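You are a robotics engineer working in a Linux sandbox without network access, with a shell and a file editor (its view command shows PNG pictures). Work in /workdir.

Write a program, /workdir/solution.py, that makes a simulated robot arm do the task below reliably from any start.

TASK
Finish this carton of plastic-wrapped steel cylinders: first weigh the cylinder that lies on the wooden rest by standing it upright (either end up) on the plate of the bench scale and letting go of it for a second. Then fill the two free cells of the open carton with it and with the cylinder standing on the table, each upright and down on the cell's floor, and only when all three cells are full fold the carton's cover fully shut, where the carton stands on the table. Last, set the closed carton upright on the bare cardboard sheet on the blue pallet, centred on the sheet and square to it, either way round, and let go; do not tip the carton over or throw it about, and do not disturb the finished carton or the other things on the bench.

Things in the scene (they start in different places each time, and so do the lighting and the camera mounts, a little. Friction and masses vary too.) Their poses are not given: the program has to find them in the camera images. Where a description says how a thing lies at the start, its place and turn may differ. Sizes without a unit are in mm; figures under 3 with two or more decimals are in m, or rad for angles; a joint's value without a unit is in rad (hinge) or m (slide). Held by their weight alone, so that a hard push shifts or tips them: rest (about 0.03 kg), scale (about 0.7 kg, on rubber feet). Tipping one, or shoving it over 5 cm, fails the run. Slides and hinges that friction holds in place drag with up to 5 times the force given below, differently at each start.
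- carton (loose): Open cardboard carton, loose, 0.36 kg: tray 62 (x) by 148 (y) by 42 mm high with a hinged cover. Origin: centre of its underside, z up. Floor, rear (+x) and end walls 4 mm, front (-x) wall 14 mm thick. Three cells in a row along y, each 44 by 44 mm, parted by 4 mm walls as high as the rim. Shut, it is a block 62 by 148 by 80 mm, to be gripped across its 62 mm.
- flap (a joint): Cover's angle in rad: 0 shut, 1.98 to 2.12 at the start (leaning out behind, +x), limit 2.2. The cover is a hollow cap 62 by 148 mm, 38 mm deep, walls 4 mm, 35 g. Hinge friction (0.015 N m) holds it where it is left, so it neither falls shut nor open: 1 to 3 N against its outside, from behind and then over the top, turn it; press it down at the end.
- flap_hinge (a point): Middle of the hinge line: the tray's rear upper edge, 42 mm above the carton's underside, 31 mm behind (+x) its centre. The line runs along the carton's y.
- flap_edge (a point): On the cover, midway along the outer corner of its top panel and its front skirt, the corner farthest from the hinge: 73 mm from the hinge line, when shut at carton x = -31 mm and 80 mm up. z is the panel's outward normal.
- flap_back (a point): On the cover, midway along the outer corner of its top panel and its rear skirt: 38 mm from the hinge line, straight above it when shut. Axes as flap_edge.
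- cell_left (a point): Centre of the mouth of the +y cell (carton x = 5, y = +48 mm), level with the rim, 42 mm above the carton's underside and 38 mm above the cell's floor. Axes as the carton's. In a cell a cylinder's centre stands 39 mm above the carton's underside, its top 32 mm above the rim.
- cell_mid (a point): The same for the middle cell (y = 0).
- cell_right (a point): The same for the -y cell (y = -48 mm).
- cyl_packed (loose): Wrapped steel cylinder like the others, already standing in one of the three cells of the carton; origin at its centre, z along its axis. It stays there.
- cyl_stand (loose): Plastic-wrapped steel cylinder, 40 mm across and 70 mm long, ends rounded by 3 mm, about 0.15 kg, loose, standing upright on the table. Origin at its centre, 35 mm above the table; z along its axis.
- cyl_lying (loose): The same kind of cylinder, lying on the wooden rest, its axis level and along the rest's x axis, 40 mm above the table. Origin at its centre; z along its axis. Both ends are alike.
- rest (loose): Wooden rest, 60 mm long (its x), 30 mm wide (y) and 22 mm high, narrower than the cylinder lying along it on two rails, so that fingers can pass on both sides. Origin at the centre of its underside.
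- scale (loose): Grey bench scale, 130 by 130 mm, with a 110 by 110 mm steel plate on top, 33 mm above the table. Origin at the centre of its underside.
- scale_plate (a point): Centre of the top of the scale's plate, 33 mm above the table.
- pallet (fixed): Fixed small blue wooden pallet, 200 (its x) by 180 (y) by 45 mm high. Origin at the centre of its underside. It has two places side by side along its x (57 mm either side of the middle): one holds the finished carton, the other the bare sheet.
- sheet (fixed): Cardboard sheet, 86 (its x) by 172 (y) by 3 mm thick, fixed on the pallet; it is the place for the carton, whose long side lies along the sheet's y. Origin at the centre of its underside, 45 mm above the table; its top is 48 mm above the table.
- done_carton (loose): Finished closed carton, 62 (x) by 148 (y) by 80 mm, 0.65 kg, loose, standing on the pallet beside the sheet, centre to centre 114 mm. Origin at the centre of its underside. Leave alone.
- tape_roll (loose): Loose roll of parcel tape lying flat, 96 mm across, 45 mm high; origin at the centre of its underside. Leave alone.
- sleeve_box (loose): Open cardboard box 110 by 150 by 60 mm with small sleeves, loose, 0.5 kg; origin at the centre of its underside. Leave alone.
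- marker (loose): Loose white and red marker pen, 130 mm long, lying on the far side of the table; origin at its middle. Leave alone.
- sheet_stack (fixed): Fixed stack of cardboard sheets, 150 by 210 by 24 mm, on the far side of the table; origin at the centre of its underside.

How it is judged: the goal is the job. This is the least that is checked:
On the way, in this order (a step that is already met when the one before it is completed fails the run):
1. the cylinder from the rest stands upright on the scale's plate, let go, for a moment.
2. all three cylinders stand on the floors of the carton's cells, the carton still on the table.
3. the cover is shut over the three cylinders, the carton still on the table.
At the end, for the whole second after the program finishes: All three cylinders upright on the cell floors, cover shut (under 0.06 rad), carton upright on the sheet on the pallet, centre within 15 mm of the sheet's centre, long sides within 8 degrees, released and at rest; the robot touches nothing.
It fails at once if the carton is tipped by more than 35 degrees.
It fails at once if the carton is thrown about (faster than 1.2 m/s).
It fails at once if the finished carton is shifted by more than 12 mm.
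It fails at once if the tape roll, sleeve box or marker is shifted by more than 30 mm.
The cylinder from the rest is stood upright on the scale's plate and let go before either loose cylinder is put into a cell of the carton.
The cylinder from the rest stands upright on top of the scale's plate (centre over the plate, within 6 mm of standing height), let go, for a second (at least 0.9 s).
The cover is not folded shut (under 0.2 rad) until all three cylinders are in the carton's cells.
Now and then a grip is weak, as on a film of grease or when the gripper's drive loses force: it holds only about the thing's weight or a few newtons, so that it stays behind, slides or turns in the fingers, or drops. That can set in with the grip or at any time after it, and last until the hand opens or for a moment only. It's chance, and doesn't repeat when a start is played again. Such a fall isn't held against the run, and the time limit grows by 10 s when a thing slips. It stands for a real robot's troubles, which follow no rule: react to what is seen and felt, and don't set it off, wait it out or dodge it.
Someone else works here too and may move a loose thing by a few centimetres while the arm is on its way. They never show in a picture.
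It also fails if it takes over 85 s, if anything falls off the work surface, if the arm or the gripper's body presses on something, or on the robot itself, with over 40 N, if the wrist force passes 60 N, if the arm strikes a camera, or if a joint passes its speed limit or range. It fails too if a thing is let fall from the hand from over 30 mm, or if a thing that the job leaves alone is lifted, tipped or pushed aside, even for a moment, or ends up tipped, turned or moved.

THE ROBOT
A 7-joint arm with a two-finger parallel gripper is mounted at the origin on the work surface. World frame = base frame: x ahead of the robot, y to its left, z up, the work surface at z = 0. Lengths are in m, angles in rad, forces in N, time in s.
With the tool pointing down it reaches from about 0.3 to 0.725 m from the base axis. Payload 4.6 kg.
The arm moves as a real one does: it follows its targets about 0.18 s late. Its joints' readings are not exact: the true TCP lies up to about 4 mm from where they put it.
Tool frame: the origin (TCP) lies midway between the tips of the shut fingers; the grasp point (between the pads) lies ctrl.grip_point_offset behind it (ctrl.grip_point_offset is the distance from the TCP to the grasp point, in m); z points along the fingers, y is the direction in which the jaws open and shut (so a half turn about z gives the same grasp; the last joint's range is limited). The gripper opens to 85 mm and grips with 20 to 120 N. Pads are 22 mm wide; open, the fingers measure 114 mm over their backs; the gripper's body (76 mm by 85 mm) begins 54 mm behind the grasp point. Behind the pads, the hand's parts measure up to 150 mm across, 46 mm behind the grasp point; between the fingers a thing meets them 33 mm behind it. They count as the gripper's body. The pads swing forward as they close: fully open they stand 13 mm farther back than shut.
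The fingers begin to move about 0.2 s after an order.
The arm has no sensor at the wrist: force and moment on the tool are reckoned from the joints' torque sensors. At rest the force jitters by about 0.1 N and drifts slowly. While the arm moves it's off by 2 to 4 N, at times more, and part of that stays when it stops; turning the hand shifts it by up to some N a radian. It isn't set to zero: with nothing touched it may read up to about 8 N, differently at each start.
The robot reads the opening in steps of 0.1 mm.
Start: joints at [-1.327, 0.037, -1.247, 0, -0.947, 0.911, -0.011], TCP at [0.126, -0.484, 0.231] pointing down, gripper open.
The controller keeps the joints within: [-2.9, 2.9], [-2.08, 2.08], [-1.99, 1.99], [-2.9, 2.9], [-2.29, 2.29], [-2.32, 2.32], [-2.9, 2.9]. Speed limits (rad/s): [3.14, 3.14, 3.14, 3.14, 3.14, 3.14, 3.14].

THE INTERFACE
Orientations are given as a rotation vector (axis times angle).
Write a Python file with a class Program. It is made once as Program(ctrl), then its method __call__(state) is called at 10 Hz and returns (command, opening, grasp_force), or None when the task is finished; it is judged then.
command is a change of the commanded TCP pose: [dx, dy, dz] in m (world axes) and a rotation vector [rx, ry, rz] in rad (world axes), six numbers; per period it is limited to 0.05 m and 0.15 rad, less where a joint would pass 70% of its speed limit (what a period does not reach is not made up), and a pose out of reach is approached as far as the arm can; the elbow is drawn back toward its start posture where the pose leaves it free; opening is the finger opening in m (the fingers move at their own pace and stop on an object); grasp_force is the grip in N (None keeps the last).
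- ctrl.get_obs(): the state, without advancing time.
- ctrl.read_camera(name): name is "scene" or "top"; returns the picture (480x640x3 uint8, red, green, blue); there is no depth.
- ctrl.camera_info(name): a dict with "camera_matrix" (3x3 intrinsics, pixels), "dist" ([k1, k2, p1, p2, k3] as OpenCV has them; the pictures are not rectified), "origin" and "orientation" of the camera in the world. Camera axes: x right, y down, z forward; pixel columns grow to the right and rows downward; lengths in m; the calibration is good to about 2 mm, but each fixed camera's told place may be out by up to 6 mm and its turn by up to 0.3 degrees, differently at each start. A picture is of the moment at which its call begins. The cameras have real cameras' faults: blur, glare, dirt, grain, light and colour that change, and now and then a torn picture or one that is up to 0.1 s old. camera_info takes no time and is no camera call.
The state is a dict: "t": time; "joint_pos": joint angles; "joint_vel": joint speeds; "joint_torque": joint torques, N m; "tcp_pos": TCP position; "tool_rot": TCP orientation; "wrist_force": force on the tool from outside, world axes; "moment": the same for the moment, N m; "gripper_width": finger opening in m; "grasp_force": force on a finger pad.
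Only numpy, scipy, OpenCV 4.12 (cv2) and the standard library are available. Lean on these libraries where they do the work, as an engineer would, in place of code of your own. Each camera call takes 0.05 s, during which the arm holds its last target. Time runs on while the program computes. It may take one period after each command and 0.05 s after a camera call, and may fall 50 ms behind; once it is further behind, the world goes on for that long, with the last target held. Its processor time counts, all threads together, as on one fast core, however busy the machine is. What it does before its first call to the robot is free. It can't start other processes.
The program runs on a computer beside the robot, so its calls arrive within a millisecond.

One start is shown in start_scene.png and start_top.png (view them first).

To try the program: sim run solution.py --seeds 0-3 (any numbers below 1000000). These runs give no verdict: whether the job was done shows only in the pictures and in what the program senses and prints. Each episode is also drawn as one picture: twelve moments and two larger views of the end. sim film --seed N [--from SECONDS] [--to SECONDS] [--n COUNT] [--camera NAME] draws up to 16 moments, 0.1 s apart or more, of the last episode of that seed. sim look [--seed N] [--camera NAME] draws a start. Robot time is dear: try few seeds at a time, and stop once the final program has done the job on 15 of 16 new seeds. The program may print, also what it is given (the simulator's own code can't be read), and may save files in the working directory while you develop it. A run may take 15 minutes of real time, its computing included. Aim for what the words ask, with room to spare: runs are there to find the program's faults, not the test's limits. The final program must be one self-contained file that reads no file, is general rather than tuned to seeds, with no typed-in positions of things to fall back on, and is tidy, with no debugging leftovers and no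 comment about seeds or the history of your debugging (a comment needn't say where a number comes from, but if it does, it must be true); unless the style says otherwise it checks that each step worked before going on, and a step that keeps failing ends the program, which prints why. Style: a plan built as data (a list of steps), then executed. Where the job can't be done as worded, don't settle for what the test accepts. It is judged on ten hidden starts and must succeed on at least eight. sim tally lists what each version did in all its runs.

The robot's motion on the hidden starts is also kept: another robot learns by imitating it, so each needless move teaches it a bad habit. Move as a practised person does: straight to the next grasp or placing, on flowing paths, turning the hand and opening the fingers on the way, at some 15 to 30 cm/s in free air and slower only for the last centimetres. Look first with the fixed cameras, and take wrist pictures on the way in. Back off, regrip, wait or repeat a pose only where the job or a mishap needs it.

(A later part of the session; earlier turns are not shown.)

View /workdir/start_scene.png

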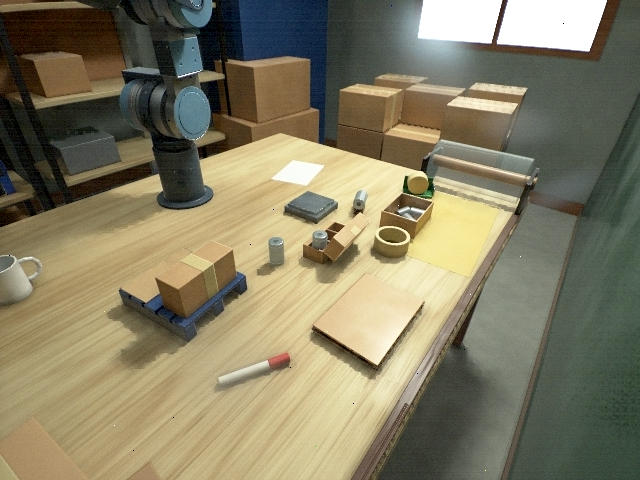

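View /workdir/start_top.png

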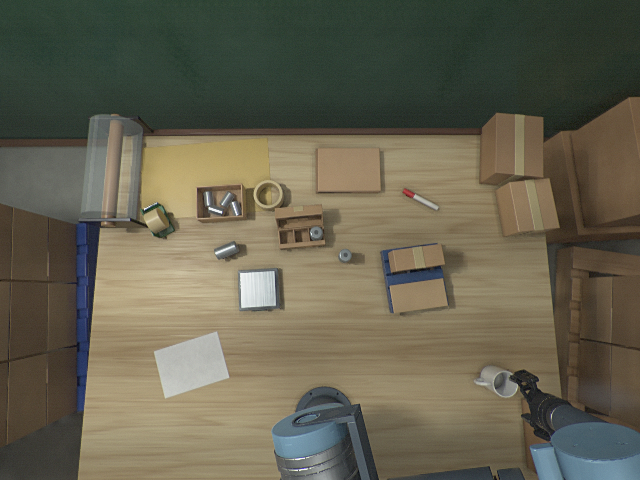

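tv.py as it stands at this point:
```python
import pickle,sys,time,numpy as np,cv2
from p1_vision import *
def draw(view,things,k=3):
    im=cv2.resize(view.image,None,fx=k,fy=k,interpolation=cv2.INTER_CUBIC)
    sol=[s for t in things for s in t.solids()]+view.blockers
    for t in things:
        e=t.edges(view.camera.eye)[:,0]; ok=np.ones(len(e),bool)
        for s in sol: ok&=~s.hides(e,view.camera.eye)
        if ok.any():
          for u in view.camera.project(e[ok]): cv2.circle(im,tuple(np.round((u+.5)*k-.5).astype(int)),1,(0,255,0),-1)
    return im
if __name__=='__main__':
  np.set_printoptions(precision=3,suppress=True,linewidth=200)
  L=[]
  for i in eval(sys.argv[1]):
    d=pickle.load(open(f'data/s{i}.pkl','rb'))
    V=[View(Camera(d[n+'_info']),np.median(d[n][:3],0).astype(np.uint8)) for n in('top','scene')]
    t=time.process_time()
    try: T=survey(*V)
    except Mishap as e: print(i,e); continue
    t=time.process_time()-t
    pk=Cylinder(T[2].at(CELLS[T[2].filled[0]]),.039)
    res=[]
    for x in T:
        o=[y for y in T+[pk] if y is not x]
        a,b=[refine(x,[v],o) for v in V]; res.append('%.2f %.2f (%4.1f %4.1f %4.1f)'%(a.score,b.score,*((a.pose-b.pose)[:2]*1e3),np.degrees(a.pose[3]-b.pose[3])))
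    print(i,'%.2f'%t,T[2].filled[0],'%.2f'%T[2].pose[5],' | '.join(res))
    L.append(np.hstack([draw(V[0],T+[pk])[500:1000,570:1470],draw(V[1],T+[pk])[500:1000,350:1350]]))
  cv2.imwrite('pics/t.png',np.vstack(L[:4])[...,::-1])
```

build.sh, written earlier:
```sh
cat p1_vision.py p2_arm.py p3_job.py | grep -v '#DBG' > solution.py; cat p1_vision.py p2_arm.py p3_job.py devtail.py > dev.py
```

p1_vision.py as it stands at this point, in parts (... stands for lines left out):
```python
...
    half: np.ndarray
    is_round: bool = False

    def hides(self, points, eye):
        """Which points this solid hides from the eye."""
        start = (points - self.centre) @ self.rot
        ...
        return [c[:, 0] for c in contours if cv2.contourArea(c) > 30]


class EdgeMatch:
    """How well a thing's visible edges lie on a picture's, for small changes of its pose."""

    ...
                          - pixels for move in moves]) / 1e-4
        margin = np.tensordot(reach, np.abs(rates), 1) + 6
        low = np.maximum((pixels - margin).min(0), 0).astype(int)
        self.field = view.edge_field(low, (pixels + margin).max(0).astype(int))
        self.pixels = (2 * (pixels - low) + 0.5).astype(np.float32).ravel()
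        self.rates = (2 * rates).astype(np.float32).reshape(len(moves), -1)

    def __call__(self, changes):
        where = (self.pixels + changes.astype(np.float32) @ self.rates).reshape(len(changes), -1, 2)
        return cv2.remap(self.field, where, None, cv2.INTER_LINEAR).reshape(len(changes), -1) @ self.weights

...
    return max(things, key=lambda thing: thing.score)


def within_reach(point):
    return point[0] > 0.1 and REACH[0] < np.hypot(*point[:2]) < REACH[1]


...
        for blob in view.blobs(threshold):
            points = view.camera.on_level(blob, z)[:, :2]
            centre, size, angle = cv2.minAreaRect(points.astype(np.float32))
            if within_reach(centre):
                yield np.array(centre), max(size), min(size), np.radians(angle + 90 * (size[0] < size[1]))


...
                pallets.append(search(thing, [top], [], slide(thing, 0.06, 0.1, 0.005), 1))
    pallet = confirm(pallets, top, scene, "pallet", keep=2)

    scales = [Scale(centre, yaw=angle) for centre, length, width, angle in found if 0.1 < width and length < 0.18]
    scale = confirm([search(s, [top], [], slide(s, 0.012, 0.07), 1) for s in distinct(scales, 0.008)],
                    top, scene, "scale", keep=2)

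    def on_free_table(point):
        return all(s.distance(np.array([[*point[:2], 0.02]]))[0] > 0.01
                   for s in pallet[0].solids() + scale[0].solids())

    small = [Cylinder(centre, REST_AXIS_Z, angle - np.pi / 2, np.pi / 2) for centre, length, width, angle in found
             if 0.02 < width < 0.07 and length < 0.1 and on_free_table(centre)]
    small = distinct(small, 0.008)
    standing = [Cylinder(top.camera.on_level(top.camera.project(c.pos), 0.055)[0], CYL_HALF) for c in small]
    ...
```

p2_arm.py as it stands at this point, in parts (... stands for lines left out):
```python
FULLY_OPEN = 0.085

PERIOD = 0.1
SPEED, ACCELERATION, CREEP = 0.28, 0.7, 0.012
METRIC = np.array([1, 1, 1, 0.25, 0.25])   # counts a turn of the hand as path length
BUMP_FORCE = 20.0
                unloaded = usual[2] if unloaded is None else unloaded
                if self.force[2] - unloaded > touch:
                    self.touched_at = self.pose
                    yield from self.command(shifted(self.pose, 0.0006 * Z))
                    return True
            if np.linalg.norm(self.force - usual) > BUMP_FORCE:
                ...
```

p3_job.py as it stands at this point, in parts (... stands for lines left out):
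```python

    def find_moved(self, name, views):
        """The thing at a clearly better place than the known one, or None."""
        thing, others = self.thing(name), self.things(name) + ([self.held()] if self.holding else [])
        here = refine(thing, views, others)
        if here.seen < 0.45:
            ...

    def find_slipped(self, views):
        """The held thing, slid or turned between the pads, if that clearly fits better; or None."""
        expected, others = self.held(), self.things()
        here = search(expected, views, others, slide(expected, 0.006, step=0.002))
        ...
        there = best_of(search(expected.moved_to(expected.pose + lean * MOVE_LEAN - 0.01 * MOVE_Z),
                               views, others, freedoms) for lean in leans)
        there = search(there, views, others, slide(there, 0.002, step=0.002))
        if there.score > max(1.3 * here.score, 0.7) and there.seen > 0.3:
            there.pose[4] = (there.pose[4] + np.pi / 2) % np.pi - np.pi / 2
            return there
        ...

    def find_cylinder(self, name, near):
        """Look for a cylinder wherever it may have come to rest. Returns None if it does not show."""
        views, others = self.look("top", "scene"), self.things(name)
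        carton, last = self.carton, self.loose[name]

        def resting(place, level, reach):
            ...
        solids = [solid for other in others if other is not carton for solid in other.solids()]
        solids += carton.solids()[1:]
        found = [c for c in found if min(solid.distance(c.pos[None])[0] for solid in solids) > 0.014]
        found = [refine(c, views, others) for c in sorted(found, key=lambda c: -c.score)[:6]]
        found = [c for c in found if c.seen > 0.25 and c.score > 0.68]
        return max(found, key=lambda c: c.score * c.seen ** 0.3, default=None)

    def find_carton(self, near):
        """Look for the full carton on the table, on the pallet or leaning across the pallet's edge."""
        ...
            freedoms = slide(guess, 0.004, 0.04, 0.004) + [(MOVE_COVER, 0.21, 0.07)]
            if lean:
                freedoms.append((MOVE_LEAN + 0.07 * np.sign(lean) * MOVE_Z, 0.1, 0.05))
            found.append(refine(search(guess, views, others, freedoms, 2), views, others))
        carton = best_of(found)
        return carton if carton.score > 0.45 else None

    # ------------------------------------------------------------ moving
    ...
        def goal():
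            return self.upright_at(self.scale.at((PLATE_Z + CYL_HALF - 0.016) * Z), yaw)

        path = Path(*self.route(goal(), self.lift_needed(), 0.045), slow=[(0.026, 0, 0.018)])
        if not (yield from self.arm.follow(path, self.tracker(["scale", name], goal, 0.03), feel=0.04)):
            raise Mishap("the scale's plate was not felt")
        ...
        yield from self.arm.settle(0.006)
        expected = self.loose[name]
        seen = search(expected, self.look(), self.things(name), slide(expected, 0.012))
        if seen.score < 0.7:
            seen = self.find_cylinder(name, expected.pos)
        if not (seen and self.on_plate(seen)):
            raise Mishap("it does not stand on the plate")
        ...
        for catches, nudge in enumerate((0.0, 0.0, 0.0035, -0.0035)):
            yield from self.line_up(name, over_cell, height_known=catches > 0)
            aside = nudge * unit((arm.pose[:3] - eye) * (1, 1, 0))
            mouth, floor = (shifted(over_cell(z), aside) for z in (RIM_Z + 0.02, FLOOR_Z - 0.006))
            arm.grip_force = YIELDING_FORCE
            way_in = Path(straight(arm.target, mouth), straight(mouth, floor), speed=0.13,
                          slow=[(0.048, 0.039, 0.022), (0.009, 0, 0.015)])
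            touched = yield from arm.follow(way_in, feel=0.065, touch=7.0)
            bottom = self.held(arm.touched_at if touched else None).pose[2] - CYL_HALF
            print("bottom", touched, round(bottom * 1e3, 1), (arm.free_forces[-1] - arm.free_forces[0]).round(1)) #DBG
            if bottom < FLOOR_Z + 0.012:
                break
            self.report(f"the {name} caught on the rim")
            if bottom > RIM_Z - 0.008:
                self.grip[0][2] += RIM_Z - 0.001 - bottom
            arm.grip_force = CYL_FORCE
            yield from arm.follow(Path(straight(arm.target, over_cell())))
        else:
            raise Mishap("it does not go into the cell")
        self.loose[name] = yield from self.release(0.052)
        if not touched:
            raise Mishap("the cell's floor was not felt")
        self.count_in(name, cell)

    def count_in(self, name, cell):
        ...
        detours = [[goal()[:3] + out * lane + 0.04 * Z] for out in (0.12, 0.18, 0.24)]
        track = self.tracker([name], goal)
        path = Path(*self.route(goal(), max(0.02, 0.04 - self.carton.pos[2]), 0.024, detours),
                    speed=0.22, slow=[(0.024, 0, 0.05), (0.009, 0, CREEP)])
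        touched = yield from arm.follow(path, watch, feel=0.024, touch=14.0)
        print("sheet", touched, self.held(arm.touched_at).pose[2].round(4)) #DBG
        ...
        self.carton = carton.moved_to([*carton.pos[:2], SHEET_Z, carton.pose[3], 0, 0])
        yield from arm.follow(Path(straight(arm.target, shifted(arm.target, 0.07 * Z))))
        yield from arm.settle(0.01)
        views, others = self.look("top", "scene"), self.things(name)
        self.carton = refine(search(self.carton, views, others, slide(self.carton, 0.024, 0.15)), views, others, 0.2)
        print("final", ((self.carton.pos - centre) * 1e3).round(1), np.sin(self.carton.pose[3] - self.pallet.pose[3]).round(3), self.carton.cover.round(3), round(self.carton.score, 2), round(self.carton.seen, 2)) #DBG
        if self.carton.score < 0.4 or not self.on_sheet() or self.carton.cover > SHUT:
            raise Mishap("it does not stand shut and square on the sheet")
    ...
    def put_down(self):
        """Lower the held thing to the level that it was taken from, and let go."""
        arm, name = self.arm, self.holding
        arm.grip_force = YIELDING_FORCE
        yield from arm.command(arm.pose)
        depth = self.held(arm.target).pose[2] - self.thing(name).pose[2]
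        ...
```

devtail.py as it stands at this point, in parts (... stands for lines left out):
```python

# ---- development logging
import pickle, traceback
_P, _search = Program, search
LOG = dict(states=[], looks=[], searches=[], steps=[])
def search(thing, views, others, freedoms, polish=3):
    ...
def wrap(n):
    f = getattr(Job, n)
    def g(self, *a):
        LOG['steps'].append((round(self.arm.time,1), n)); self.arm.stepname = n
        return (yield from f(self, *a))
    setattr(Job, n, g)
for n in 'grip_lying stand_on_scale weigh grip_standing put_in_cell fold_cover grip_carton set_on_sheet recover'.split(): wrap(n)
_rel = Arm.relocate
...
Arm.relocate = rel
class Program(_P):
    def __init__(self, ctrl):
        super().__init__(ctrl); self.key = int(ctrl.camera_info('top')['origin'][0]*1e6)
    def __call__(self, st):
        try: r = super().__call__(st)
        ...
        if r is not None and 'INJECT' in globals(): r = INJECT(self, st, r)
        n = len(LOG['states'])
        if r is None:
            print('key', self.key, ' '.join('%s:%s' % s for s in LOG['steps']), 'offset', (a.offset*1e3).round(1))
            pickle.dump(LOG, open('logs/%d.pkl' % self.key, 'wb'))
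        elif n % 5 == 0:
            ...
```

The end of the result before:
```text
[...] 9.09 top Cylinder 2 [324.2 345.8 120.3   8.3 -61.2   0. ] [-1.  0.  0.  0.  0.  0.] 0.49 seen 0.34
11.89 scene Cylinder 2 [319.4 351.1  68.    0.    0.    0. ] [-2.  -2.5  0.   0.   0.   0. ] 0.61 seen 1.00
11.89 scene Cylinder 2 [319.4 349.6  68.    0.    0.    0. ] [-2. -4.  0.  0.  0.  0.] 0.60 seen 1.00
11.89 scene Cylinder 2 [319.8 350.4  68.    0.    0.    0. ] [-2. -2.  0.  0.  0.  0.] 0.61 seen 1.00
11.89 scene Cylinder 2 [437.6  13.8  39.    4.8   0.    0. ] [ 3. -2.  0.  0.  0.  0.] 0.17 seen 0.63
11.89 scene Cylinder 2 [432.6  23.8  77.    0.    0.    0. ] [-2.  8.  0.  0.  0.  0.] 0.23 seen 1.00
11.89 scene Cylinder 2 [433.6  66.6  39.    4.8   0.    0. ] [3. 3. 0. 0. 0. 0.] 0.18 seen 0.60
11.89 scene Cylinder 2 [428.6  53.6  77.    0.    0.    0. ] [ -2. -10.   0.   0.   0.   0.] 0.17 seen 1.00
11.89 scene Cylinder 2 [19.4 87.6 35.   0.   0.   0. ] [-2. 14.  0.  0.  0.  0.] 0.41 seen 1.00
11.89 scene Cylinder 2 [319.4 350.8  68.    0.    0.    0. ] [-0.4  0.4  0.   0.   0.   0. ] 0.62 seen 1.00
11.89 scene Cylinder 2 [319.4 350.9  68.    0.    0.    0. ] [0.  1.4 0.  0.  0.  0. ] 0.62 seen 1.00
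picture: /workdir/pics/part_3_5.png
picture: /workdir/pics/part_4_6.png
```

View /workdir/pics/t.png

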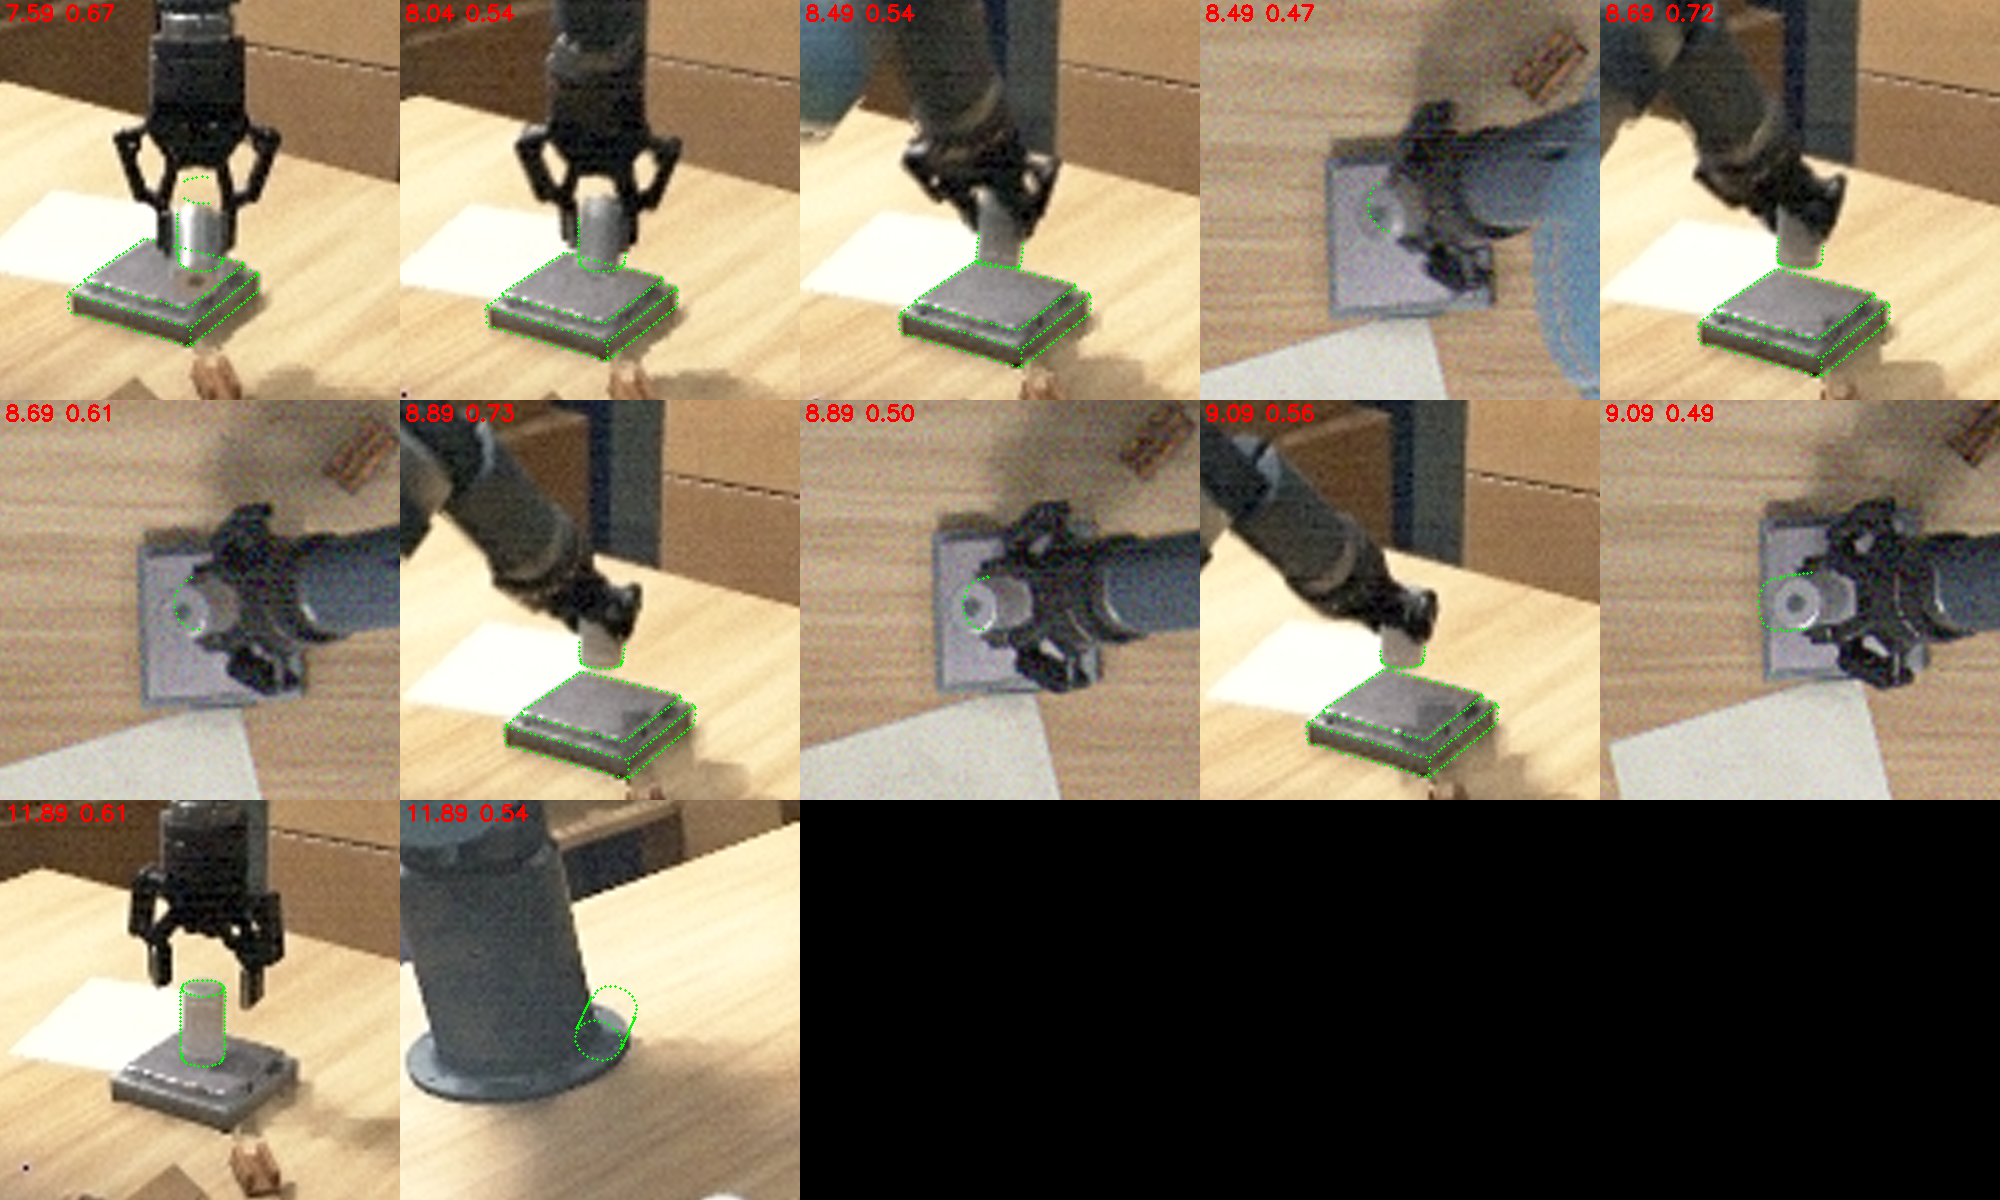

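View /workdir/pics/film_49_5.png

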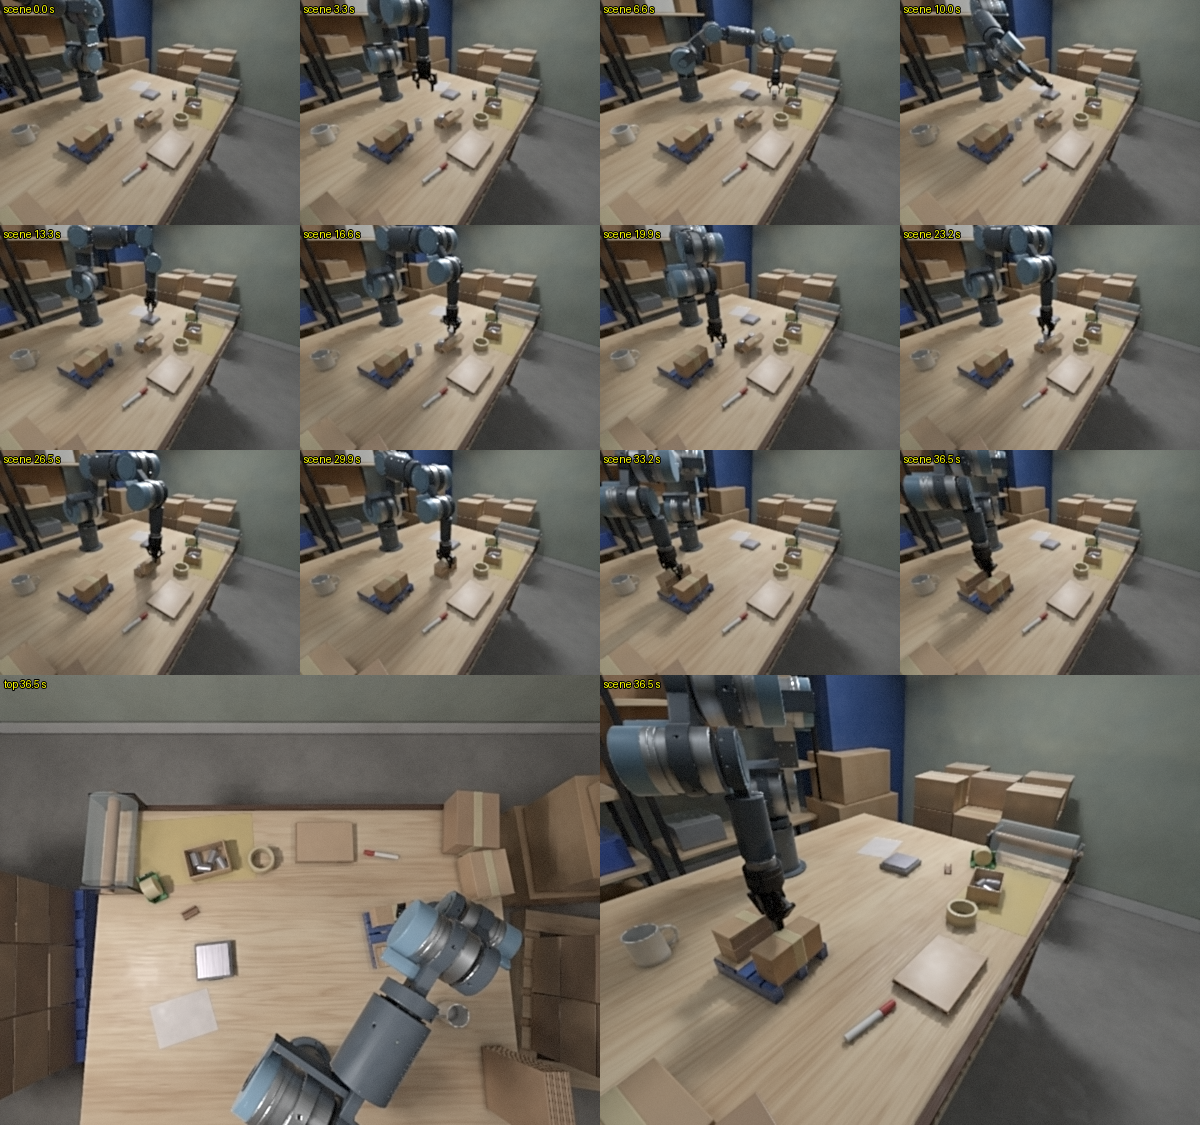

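```bash
cd /workdir; python3 show.py 383673 s 9.8 10.4;python3 show.py 410186 s 22.3 24; python3 show.py 380269 s 28.1 29.6
python3 - <<'E'
s=open('p1_vision.py').read()
s=s.replace('''        self.field = view.edge_field(low, (pixels + margin).max(0).astype(int))
''','''        self.field = view.edge_field(low, (pixels + margin).max(0).astype(int))
        for solid in in_front(thing, view.blockers + others, camera.eye):
            outline = cv2.convexHull((2 * (camera.project(solid.points(3)) - low) + 1).astype(np.int32))
            cv2.fillConvexPoly(self.field, outline, 0)
            cv2.polylines(self.field, [outline], True, 0, 5)
''')
s=s.replace('''class EdgeMatch:''','''def in_front(thing, solids, eye):
    """The nearby solids between the eye and a thing. Their edges must not be taken for the thing's."""
    body = thing.solids()[0]
    depth = np.linalg.norm(body.centre - eye)
    return [solid for solid in solids
            if 0 < solid.distance(body.centre[None])[0] < 0.2
            and np.linalg.norm(solid.centre - eye) < depth - 0.01
            and solid.centre[2] + solid.height / 2 > body.centre[2] - body.height / 2 + 0.008]


class EdgeMatch:''')
s=s.replace('''    def hides(self''','''    @property
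    def height(self):
        return 2 * np.abs(self.rot[2]) @ self.half

    def hides(self''',1)
a=s.index("    scales = [Scale("); b=s.index("    def on_free_table")
s=s[:a]+'''    scales = []
    for centre, length, width, angle in found:
        if width > 0.1 and length < 0.18:
            scales.append((Scale(centre, yaw=angle), 0.012))
        elif width > 0.1 and length < 0.4:   # its patch may have run together with a neighbour's
            for end, yaw in product((-1, 1), span(0.6, 0.3)):
                scales.append((Scale(centre + end * (length / 2 - 0.07) * turn(Z, angle)[:2, 0], yaw=yaw), 0.05))
    scales = [search(s, [top], [], slide(s, reach, 0.14), 1) for s, reach in scales if within_reach(s.pos)]
    scale = confirm(distinct(scales, 0.008), top, scene, "scale", keep=3)

'''+s[b:]
s=s.replace('''            if within_reach(centre):
                yield np.array(centre), max(size), min(size), np.radians(angle + 90 * (size[0] < size[1]))''','''            if within_reach(centre, max(size) / 3):
                yield np.array(centre), max(size), min(size), np.radians(angle + 90 * (size[0] < size[1]))''')
s=s.replace('''def within_reach(point):
    return point[0] > 0.1 and REACH[0] < np.hypot(*point[:2]) < REACH[1]''','''def within_reach(point, margin=0.0):
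    return point[0] > 0.1 and REACH[0] - margin < np.hypot(*point[:2]) < REACH[1] + margin''')
s=s.replace("if 0.02 < width < 0.07 and length < 0.1 and on_free_table(centre)]","if 0.02 < width < 0.07 and length < 0.1 and within_reach(centre) and on_free_table(centre)]")
open('p1_vision.py','w').write(s)

s=open('p2_arm.py').read()
s=s.replace("0.0006 * Z","0.001 * Z").replace("0.7, 0.012","0.7, 0.010")
open('p2_arm.py','w').write(s)

s=open('p3_job.py').read()
s=s.replace("there.score > max(1.3 * here.score, 0.7) and","there.score > max(1.35 * here.score, 0.78) and")
s=s.replace('''        found = [refine(c, views, others) for c in sorted(found, key=lambda c: -c.score)[:6]]
        found = [c for c in found if c.seen > 0.25 and c.score > 0.68]
        return max(found, key=lambda c: c.score * c.seen ** 0.3, default=None)
''','''        found = sorted((c for c in found if within_reach(c.pos, 0.03)), key=lambda c: -c.score)
        found = [refine(c, views, others) for c in found[:10]]

        def merit(c):
            """Edges that were there from the start speak against a place, unless it is the old one."""
            old = 0.0
            if np.linalg.norm(c.pos - last.pos) > 0.02:
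                old = max(0.0, search(c, self.first_views, others, slide(c, 0.001, step=0.001), 0).score)
            return (c.score - 0.6 * old) * c.seen ** 0.3

        best = max((c for c in found if c.seen > 0.2), key=merit, default=None)
        return best if best and merit(best) > 0.42 else None
''')
s=s.replace("if seen.score < 0.7:\n","if seen.score < 0.58:\n")
s=s.replace("slow=[(0.026, 0, 0.018)]","slow=[(0.026, 0, 0.015)]")
s=s.replace("(RIM_Z + 0.02, FLOOR_Z - 0.006)","(RIM_Z + 0.02, FLOOR_Z + 0.002)").replace("slow=[(0.048, 0.039, 0.022), (0.009, 0, 0.015)]","slow=[(0.04, 0.032, 0.018), (0.003, 0, 0.02)]").replace("way_in, feel=0.065","way_in, feel=0.056")
s=s.replace('''            arm.grip_force = YIELDING_FORCE
            way_in''','''            way_in''').replace('''            arm.grip_force = CYL_FORCE
''','')
s=s.replace('''        self.loose[name] = yield from self.release(0.052)
        if not touched:
            raise Mishap("the cell's floor was not felt")
''','''        firm = not arm.grip_is_weak
        self.loose[name] = yield from self.release(0.052)
        if not firm:
            raise Mishap("the grip was weak, so it may not have gone down with the hand")
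''')
s=s.replace("touched = yield from arm.follow(way_in","yield from arm.follow(way_in").replace("self.held(arm.touched_at if touched else None)","self.held()").replace('print("bottom", touched,','print("bottom",')
s=s.replace("(0.024, 0, 0.05), (0.009, 0, CREEP)","(0.024, 0, 0.05), (0.008, 0, CREEP)")
a=s.index('''        views, others = self.look("top", "scene"), self.things(name)
        self.carton = refine(search(self.carton, views, others, slide(self.carton, 0.024'''); b=s.index('''        print("final"''')
s=s[:a]+'''        views = self.look("top", "scene")
        self.noticed_change(name, views)
        self.carton = refine(self.carton, views, self.things(name), cover=0.16)
'''+s[b:]
s=s.replace('''            found.append(refine(search(guess, views, others, freedoms, 2), views, others))
        carton = best_of(found)
        return carton if carton.score > 0.45 else None''','''            found.append(refine(search(guess, views, others, freedoms, 2), views, others))
        carton = max(found, key=lambda c: c.score * c.seen ** 0.3 * (0.85 if c.pose[4] or c.cover > SHUT else 1))
        return carton if carton.score > 0.4 else None''')
open('p3_job.py','w').write(s)
s=open('devtail.py').read()
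s=s.replace("self.arm.stepname = n\n","self.arm.stepname = n\n        if n in ('recover',): pickle.dump(LOG, open('logs/%d.pkl' % KEY[0], 'wb'))\n").replace("_P, _search = Program, search","_P, _search = Program, search; KEY=[0]").replace("['origin'][0]*1e6)","['origin'][0]*1e6); KEY[0]=self.key; print('key',self.key)").replace("print('key', self.key, ' '.join","print(' '.join")
open('devtail.py','w').write(s)
E
sh build.sh; OMP_NUM_THREADS=1 python3 tv.py 'range(32)' | cut -c1-60;  sim run dev.py --seeds 5-8
```

```text
9.84 stand_on_ [421.9 148.7  81.6   7.2  52.2] [-0.1  0.  -5.6] [-1.1 -0.2  0. ] [8.3 0.6] 38.6 41
9.94 stand_on_ [421.9 148.8  79.6   7.3  52.2] [-0.  -0.1 -5.4] [-1.2  0.  -1.1] [7.5 1.2] 38.6 41
10.04 stand_on_ [421.8 148.8  77.7   7.3  52.2] [ 0.1 -0.1 -5.3] [-1.8 -0.3 -1.1] [7.3 1.5] 38.6 41
10.14 stand_on_ [421.8 148.5  77.2   7.2  52.3] [0.  0.  0.6] [-1.4  6.8 34.1] [-34.8  -5.5] 38.6 43
10.24 stand_on_ [421.8 148.1  77.1   7.2  52.4] [-0.1  0.4  0.7] [-2.6  7.6 39.1] [-41.1  -4.4] 38.6 43
10.34 stand_on_ [421.8 148.1  77.2   7.2  52.4] [-0.1  0.4  0.5] [-2.3  5.1 26.1] [-25.5  -2.2] 38.6 42
22.34 put_in_ce [475.8 115.6 114.9  -5.1   0.1] [ 0.1  0.1 -8.1] [0.9 2.9 1.6] [1.5 4.9] 38.6 31
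22.44 put_in_ce [475.9 115.6 111.6  -5.1   0.1] [-0.   0.1 -7.8] [0.9 2.6 1.8] [2.  5.2] 38.6 31
22.54 put_in_ce [475.9 115.7 109.   -5.1   0.1] [ -0.1   0.1 -14. ] [1.5 2.3 1.5] [1.8 5.4] 38.6 31
22.64 put_in_ce [476.  115.7 105.7  -5.1   0.1] [ -0.1   0.1 -23.5] [1.  2.7 2.2] [1.7 5. ] 38.6 31
22.74 put_in_ce [476.1 115.7  99.6  -5.1   0.1] [ -0.3   0.  -25.1] [1.2 2.3 1.9] [1.5 4.7] 38.6 31
22.84 put_in_ce [476.1 115.7  90.2  -5.1   0.1] [ -0.2   0.1 -18. ] [0.5 2.3 1.4] [1.8 4.4] 38.6 31
22.94 put_in_ce [475.8 115.7  81.6  -5.1   0.1] [  0.    0.1 -10.9] [-0.5  3.9  0.9] [0.1 3.2] 38.6 31
23.04 put_in_ce [475.7 115.6  76.2  -5.1   0.1] [ 0.1  0.1 -7. ] [0.4 2.  1.5] [2.5 4.5] 38.6 31
23.14 put_in_ce [475.8 115.6  73.1  -5.1   0.1] [ 0.   0.1 -5.4] [0.7 3.3 0.9] [-0.   3.7] 38.6 31
23.24 put_in_ce [476.  115.7  71.1  -5.1   0.1] [-0.1  0.1 -4.4] [-0.1  2.1  5.3] [-0.   3.6] 38.8 30
23.34 put_in_ce [476.1 115.7  69.6  -5.1   0.1] [-0.2  0.  -3.6] [-0.3  1.4  6.3] [2.7 5.7] 38.8 32
23.44 put_in_ce [476.1 115.7  68.2  -5.1   0.1] [-0.2  0.1 -2.8] [-0.2  2.4  6.6] [2.2 5.6] 38.8 31
23.54 put_in_ce [476.1 115.7  67.2  -5.1   0.1] [-0.2  0.  -1.8] [0.5 2.3 6.5] [1.8 5.2] 38.8 31
23.64 put_in_ce [476.  115.7  66.4  -5.1   0.1] [-0.2  0.1 -1. ] [1.1 2.9 6.5] [1.2 4.9] 38.8 31
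23.74 put_in_ce [476.  115.7  66.   -5.1   0.1] [-0.2  0.1 -0.6] [1.4 3.  5.6] [0.  3.5] 38.8 31
23.84 put_in_ce [476.  115.7  65.8  -5.1   0.1] [-0.1  0.1 -0.4] [1.6 2.9 5.7] [0.3 3.5] 38.8 31
23.94 put_in_ce [476.  115.7  65.8  -5.1   0.1] [-0.1  0.1 -0.4] [1.7 3.4 6. ] [1.3 3.7] 38.8 31
28.16 grip_cart [577.    0.9  47.6 -15.9   0. ] [ 0.   0.1 -0.4] [-9.2  1.1 18.9] [-0.9 11.9] 61.3 63
28.26 set_on_sh [577.    0.9  47.6 -15.9   0. ] [0.  0.1 3.1] [-9.5  1.6 19.1] [-0.2 10.9] 61.3 63
28.36 set_on_sh [577.    0.9  47.6 -15.9   0. ] [ 0.   0.1 13.6] [-2.   1.3 -3.2] [-0.3  0.7] 61.2 68
28.46 recover [577.    0.9  48.7 -15.9   0. ] [0. 0. 0.] [-2.   1.5 -1.5] [-0.4 -0.7] 61.9 10
28.56 recover [576.5   0.9  53.2 -15.9   0.1] [ 0.6 -0.  -5.1] [-2.9  1.9 -7.3] [1.7 1.9] 61.6 29
28.66 recover [576.9   0.8  53.1 -15.9   0.1] [ 0.2  0.1 -5.5] [-1.6  1.4 -4.6] [ 0.2 -1. ] 61.6 30
28.76 recover [577.8   0.6  51.2 -15.9   0. ] [-0.7  0.3 -3.6] [ 0.4  0.9 -1.6] [-1.2 -4.2] 61.6 30
28.86 recover [577.6   0.6  49.6 -15.9   0.1] [-0.6  0.3 -2. ] [ 1.3  0.1 -1.1] [-0.7 -4.2] 61.6 30
28.96 recover [577.6   0.6  49.1 -15.9   0.1] [0.  0.  0.6] [-3.4 -0.5  9.1] [-1.7  1.1] 61.6 31
29.06 recover [577.5   0.6  49.1 -15.9   0.1] [ 0.  -0.   0.6] [-3.1 -0.5  9.8] [-1.7  0.8] 61.6 31
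29.16 recover [577.5   0.6  49.1 -15.9   0.1] [0.  0.  0.6] [-3.3  0.3  4.9] [-0.3  0.1] 61.6 30
29.26 recover [577.5   0.6  49.2 -15.9   0.1] [0.  0.  0.5] [-0.7  0.2 -1. ] [-0.1 -4. ] 61.6 29
29.36 recover [577.4   0.5  49.4 -15.9   0.1] [0. 0. 0.] [-2.4  0.6  1. ] [-0.7 -0.5] 74.4 0
29.46 grip_cart [577.6   0.5  49.6 -15.9   0.1] [-0.2  0.   3.3] [-2.4  0.4  0.9] [-0.5 -0.4] 84.9 0
0 5.39 0 2.08 1.14 0.97 ( 0.7  0.2  0.2) | 1.21 0.86 ( 0.5 -
1 4.57 0 2.01 1.40 1.27 (-1.1  1.1  0.1) | 1.23 1.28 (-0.5 -
2 4.55 0 2.05 1.29 1.13 ( 0.1 -0.1 -0.6) | 1.27 1.03 (-1.1  
3 5.26 0 1.98 1.35 1.44 ( 0.4  0.0  0.1) | 1.18 1.17 (-0.9  
4 5.20 0 2.04 1.43 1.32 ( 0.0  0.7 -0.1) | 1.15 1.19 ( 0.8  
5 3.79 0 1.97 1.27 1.04 ( 0.0 -0.2 -0.1) | 1.21 1.38 ( 0.5  
6 4.25 0 2.10 1.16 0.94 ( 0.1  0.4  0.0) | 1.24 1.03 ( 0.4  
7 4.73 0 2.01 1.55 0.84 ( 1.5  0.1 -0.1) | 1.26 0.99 (-0.1  
8 5.14 0 2.09 1.24 1.15 ( 0.5 -0.2 -0.2) | 1.25 1.16 (-2.6  
9 4.33 0 2.05 1.60 1.49 (-0.9  0.5  0.4) | 1.33 1.14 ( 1.1  
10 3.78 0 2.02 1.15 1.11 ( 0.0  1.5  0.2) | 1.19 1.03 ( 1.2 
11 3.36 0 1.98 0.93 1.38 ( 0.7 -1.6 -0.5) | 1.02 1.13 ( 0.5 
12 4.57 0 2.01 1.25 1.21 (-0.9  0.0  0.6) | 1.36 1.02 ( 0.2 
13 4.41 0 1.97 1.20 1.53 ( 0.4  0.5  0.3) | 1.19 1.04 ( 2.0 
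14 3.75 0 2.08 1.23 0.93 (-0.5  0.5  0.4) | 1.24 1.09 ( 1.3 
15 5.00 0 2.05 1.30 1.35 ( 0.0 -0.1  0.3) | 1.37 1.10 ( 0.4 
16 3.82 0 2.06 1.18 1.13 (-0.9 -0.5 -0.8) | 1.12 1.15 (-0.6 
17 3.94 0 2.00 1.28 0.96 (-0.2  1.0 -0.5) | 1.21 1.03 ( 1.1 
18 3.89 0 2.01 1.16 0.88 ( 0.4  0.4  0.3) | 1.15 1.17 ( 0.6 
19 4.13 0 2.02 0.91 1.46 ( 0.1 -0.6 -0.5) | 1.23 1.20 ( 0.5 
20 4.35 0 2.02 1.27 1.38 ( 1.1 -0.4 -0.1) | 1.37 1.12 (-2.5 
21 4.63 0 2.05 1.30 1.15 (-0.2 -0.4 -0.5) | 1.32 1.06 (-1.8 
22 4.43 0 2.04 1.27 1.03 ( 0.9 -0.1 -0.4) | 1.35 1.11 ( 0.6 
23 4.41 0 2.06 1.13 0.95 (-0.1  0.5 -0.3) | 1.30 1.26 ( 1.0 
24 5.17 0 2.03 1.30 1.57 (-0.1  0.7  0.0) | 1.45 1.16 (-0.4 
25 4.46 0 1.98 1.22 0.89 ( 0.1  0.2  0.4) | 1.15 0.93 (-2.2 
26 4.19 0 2.10 1.00 1.49 (-1.9  0.9 -0.1) | 1.13 1.29 ( 0.2 
27 4.86 0 2.11 1.32 1.26 (-0.1  0.5  0.4) | 1.33 1.15 ( 0.6 
28 4.53 0 1.99 1.14 1.39 (-0.3  0.5  0.4) | 1.33 1.23 ( 0.1 
29 4.15 0 1.99 1.45 0.93 ( 0.1  0.9  0.0) | 1.28 0.56 (-1.2 
30 4.42 0 2.07 1.31 1.26 ( 0.4  0.9  0.2) | 1.31 0.96 (-2.1 
31 4.24 0 2.04 1.40 1.37 ( 0.1  0.1  0.0) | 1.19 1.07 ( 1.5 
seed 5: ran (37.98 s, 1.08 s of it while the program computed)
  peaks (forces smoothed over 0.04 s; joint_speed as a share of its limit): {'wrist_N': 26.23, 'joint_speed': 0.56}
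  printed:
    key 384188
    9.0 s: the cylinder from the rest has shifted in the fingers
    9.7 s: the cylinder from the rest has shifted in the fingers
    hover [-0.9 -0.7  0.4] 1.34
    bottom 6.1 [-0.5 -0.3 -0.4]
    hover [1.5 1.2 0.3] 1.22
    bottom 6.4 [-1.4  1.1  0.2]
    sheet True 0.0481
    final [-0.5  1.8  0. ] 0.009 -0.075 0.7 0.84
    36.5 s: done
    1.4:grip_lying 7.3:stand_on_scale 13.0:weigh 14.4:rel[-1.1  1.4  0. ] 14.4:grip_standing 15.1:rel[ 1.7 -0.1  0. ] 15.1:put_in_cell 17.4:rel[-1.  -0.5  0. ] 19.3:grip_standing 22.2:rel[-1.7  0.1  0. ] 22.2:put_in_cell 24.1:rel[1.4 1.3 0. ] 26.1:fold_cover 29.5:rel[0.  0.  0.3] 29.5:grip_carton 31.8:set_on_sheet offset [-0.7  2.2  0.3]
seed 6: ran (35.67 s, 1.57 s of it while the program computed)
  peaks (forces smoothed over 0.04 s; joint_speed as a share of its limit): {'wrist_N': 25.57, 'joint_speed': 0.55}
  printed:
    key 411062
    hover [1.1 1.  1.1] 0.97
    bottom 6.3 [-0.   2.1 -0.3]
    hover [0.3 0.3 0. ] 0.85
    bottom 6.9 [ 1.1 -0.6  0.7]
    sheet True 0.0484
    final [1.5 1.7 0. ] -0.0 -0.032 0.78 0.84
    34.3 s: done
    1.6:grip_lying 7.0:stand_on_scale 11.5:weigh 12.9:rel[-1.4 -1.8  0. ] 12.9:grip_standing 13.7:put_in_cell 15.8:rel[0.6 1.6 0. ] 17.7:grip_standing 20.5:rel[-1.2 -0.1  0. ] 20.5:put_in_cell 22.3:rel[0.3 0.3 0. ] 24.4:fold_cover 27.9:rel[0.  0.  0.5] 27.9:grip_carton 30.2:set_on_sheet offset [-1.8 -0.   0.5]
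seed 7: ran (35.85 s, 1.45 s of it while the program computed)
  peaks (forces smoothed over 0.04 s; joint_speed as a share of its limit): {'wrist_N': 32.38, 'joint_speed': 0.38}
  printed:
    key 371514
    hover [0.4 0.3 1.3] 1.09
    bottom 6.6 [-0.2  0.4 -0.6]
    hover [0.4 0.3 0.8] 1.01
    bottom 6.6 [-0.5 -0.1 -1.8]
    sheet True 0.048
    final [-1.1  2.2  0. ] -0.0 0.032 0.76 0.86
    34.5 s: done
    1.6:grip_lying 7.4:stand_on_scale 12.2:weigh 13.6:rel[ 0.  -2.1  0. ] 13.6:grip_standing 14.3:rel[ 1.  -0.1  0. ] 14.3:put_in_cell 15.9:rel[-0.1  1.   0. ] 17.9:grip_standing 20.6:rel[-0.7  0.1  0. ] 20.6:put_in_cell 22.3:rel[0.1 0.7 0. ] 24.2:fold_cover 27.7:rel[0.  0.  0.3] 27.7:grip_carton 30.0:set_on_sheet offset [ 0.2 -0.5  0.3]
seed 8: ran (37.3 s, 1.4 s of it while the program computed)
  peaks (forces smoothed over 0.04 s; joint_speed as a share of its limit): {'wrist_N': 24.22, 'joint_speed': 0.61}; upsets: ['scale was moved 16 mm at 6.2 s']
  printed:
    key 403735
    8.2 s: the scale has been moved
    hover [1.6 1.4 3.5] 0.93
    bottom 6.2 [ 0.6  0.8 -0. ]
    hover [0.8 0.8 1.8] 0.88
    bottom 6.4 [-0.6  0.5 -0.5]
    sheet True 0.0485
    final [0.6 2.5 0. ] 0.005 -0.025 0.78 0.83
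    35.9 s: done
    1.6:grip_lying 7.1:stand_on_scale 11.7:weigh 13.1:rel[ 2.8 -5.3  0. ] 13.1:grip_standing 13.8:put_in_cell 16.6:rel[0.3 2.9 0. ] 18.7:grip_standing 21.8:rel[-2.2  0.   0. ] 21.8:put_in_cell 23.6:rel[0.  1.6 0. ] 25.6:fold_cover 29.0:rel[0.  0.  0.3] 29.0:grip_carton 31.4:set_on_sheet offset [ 0.9 -0.7  0.3]
seed 5 drawn, picture: /workdir/pics/film_53_5.png
seed 6 drawn, picture: /workdir/pics/film_53_6.png
seed 7 drawn, picture: /workdir/pics/film_53_7.png
seed 8 drawn, picture: /workdir/pics/film_53_8.png
4 run
```

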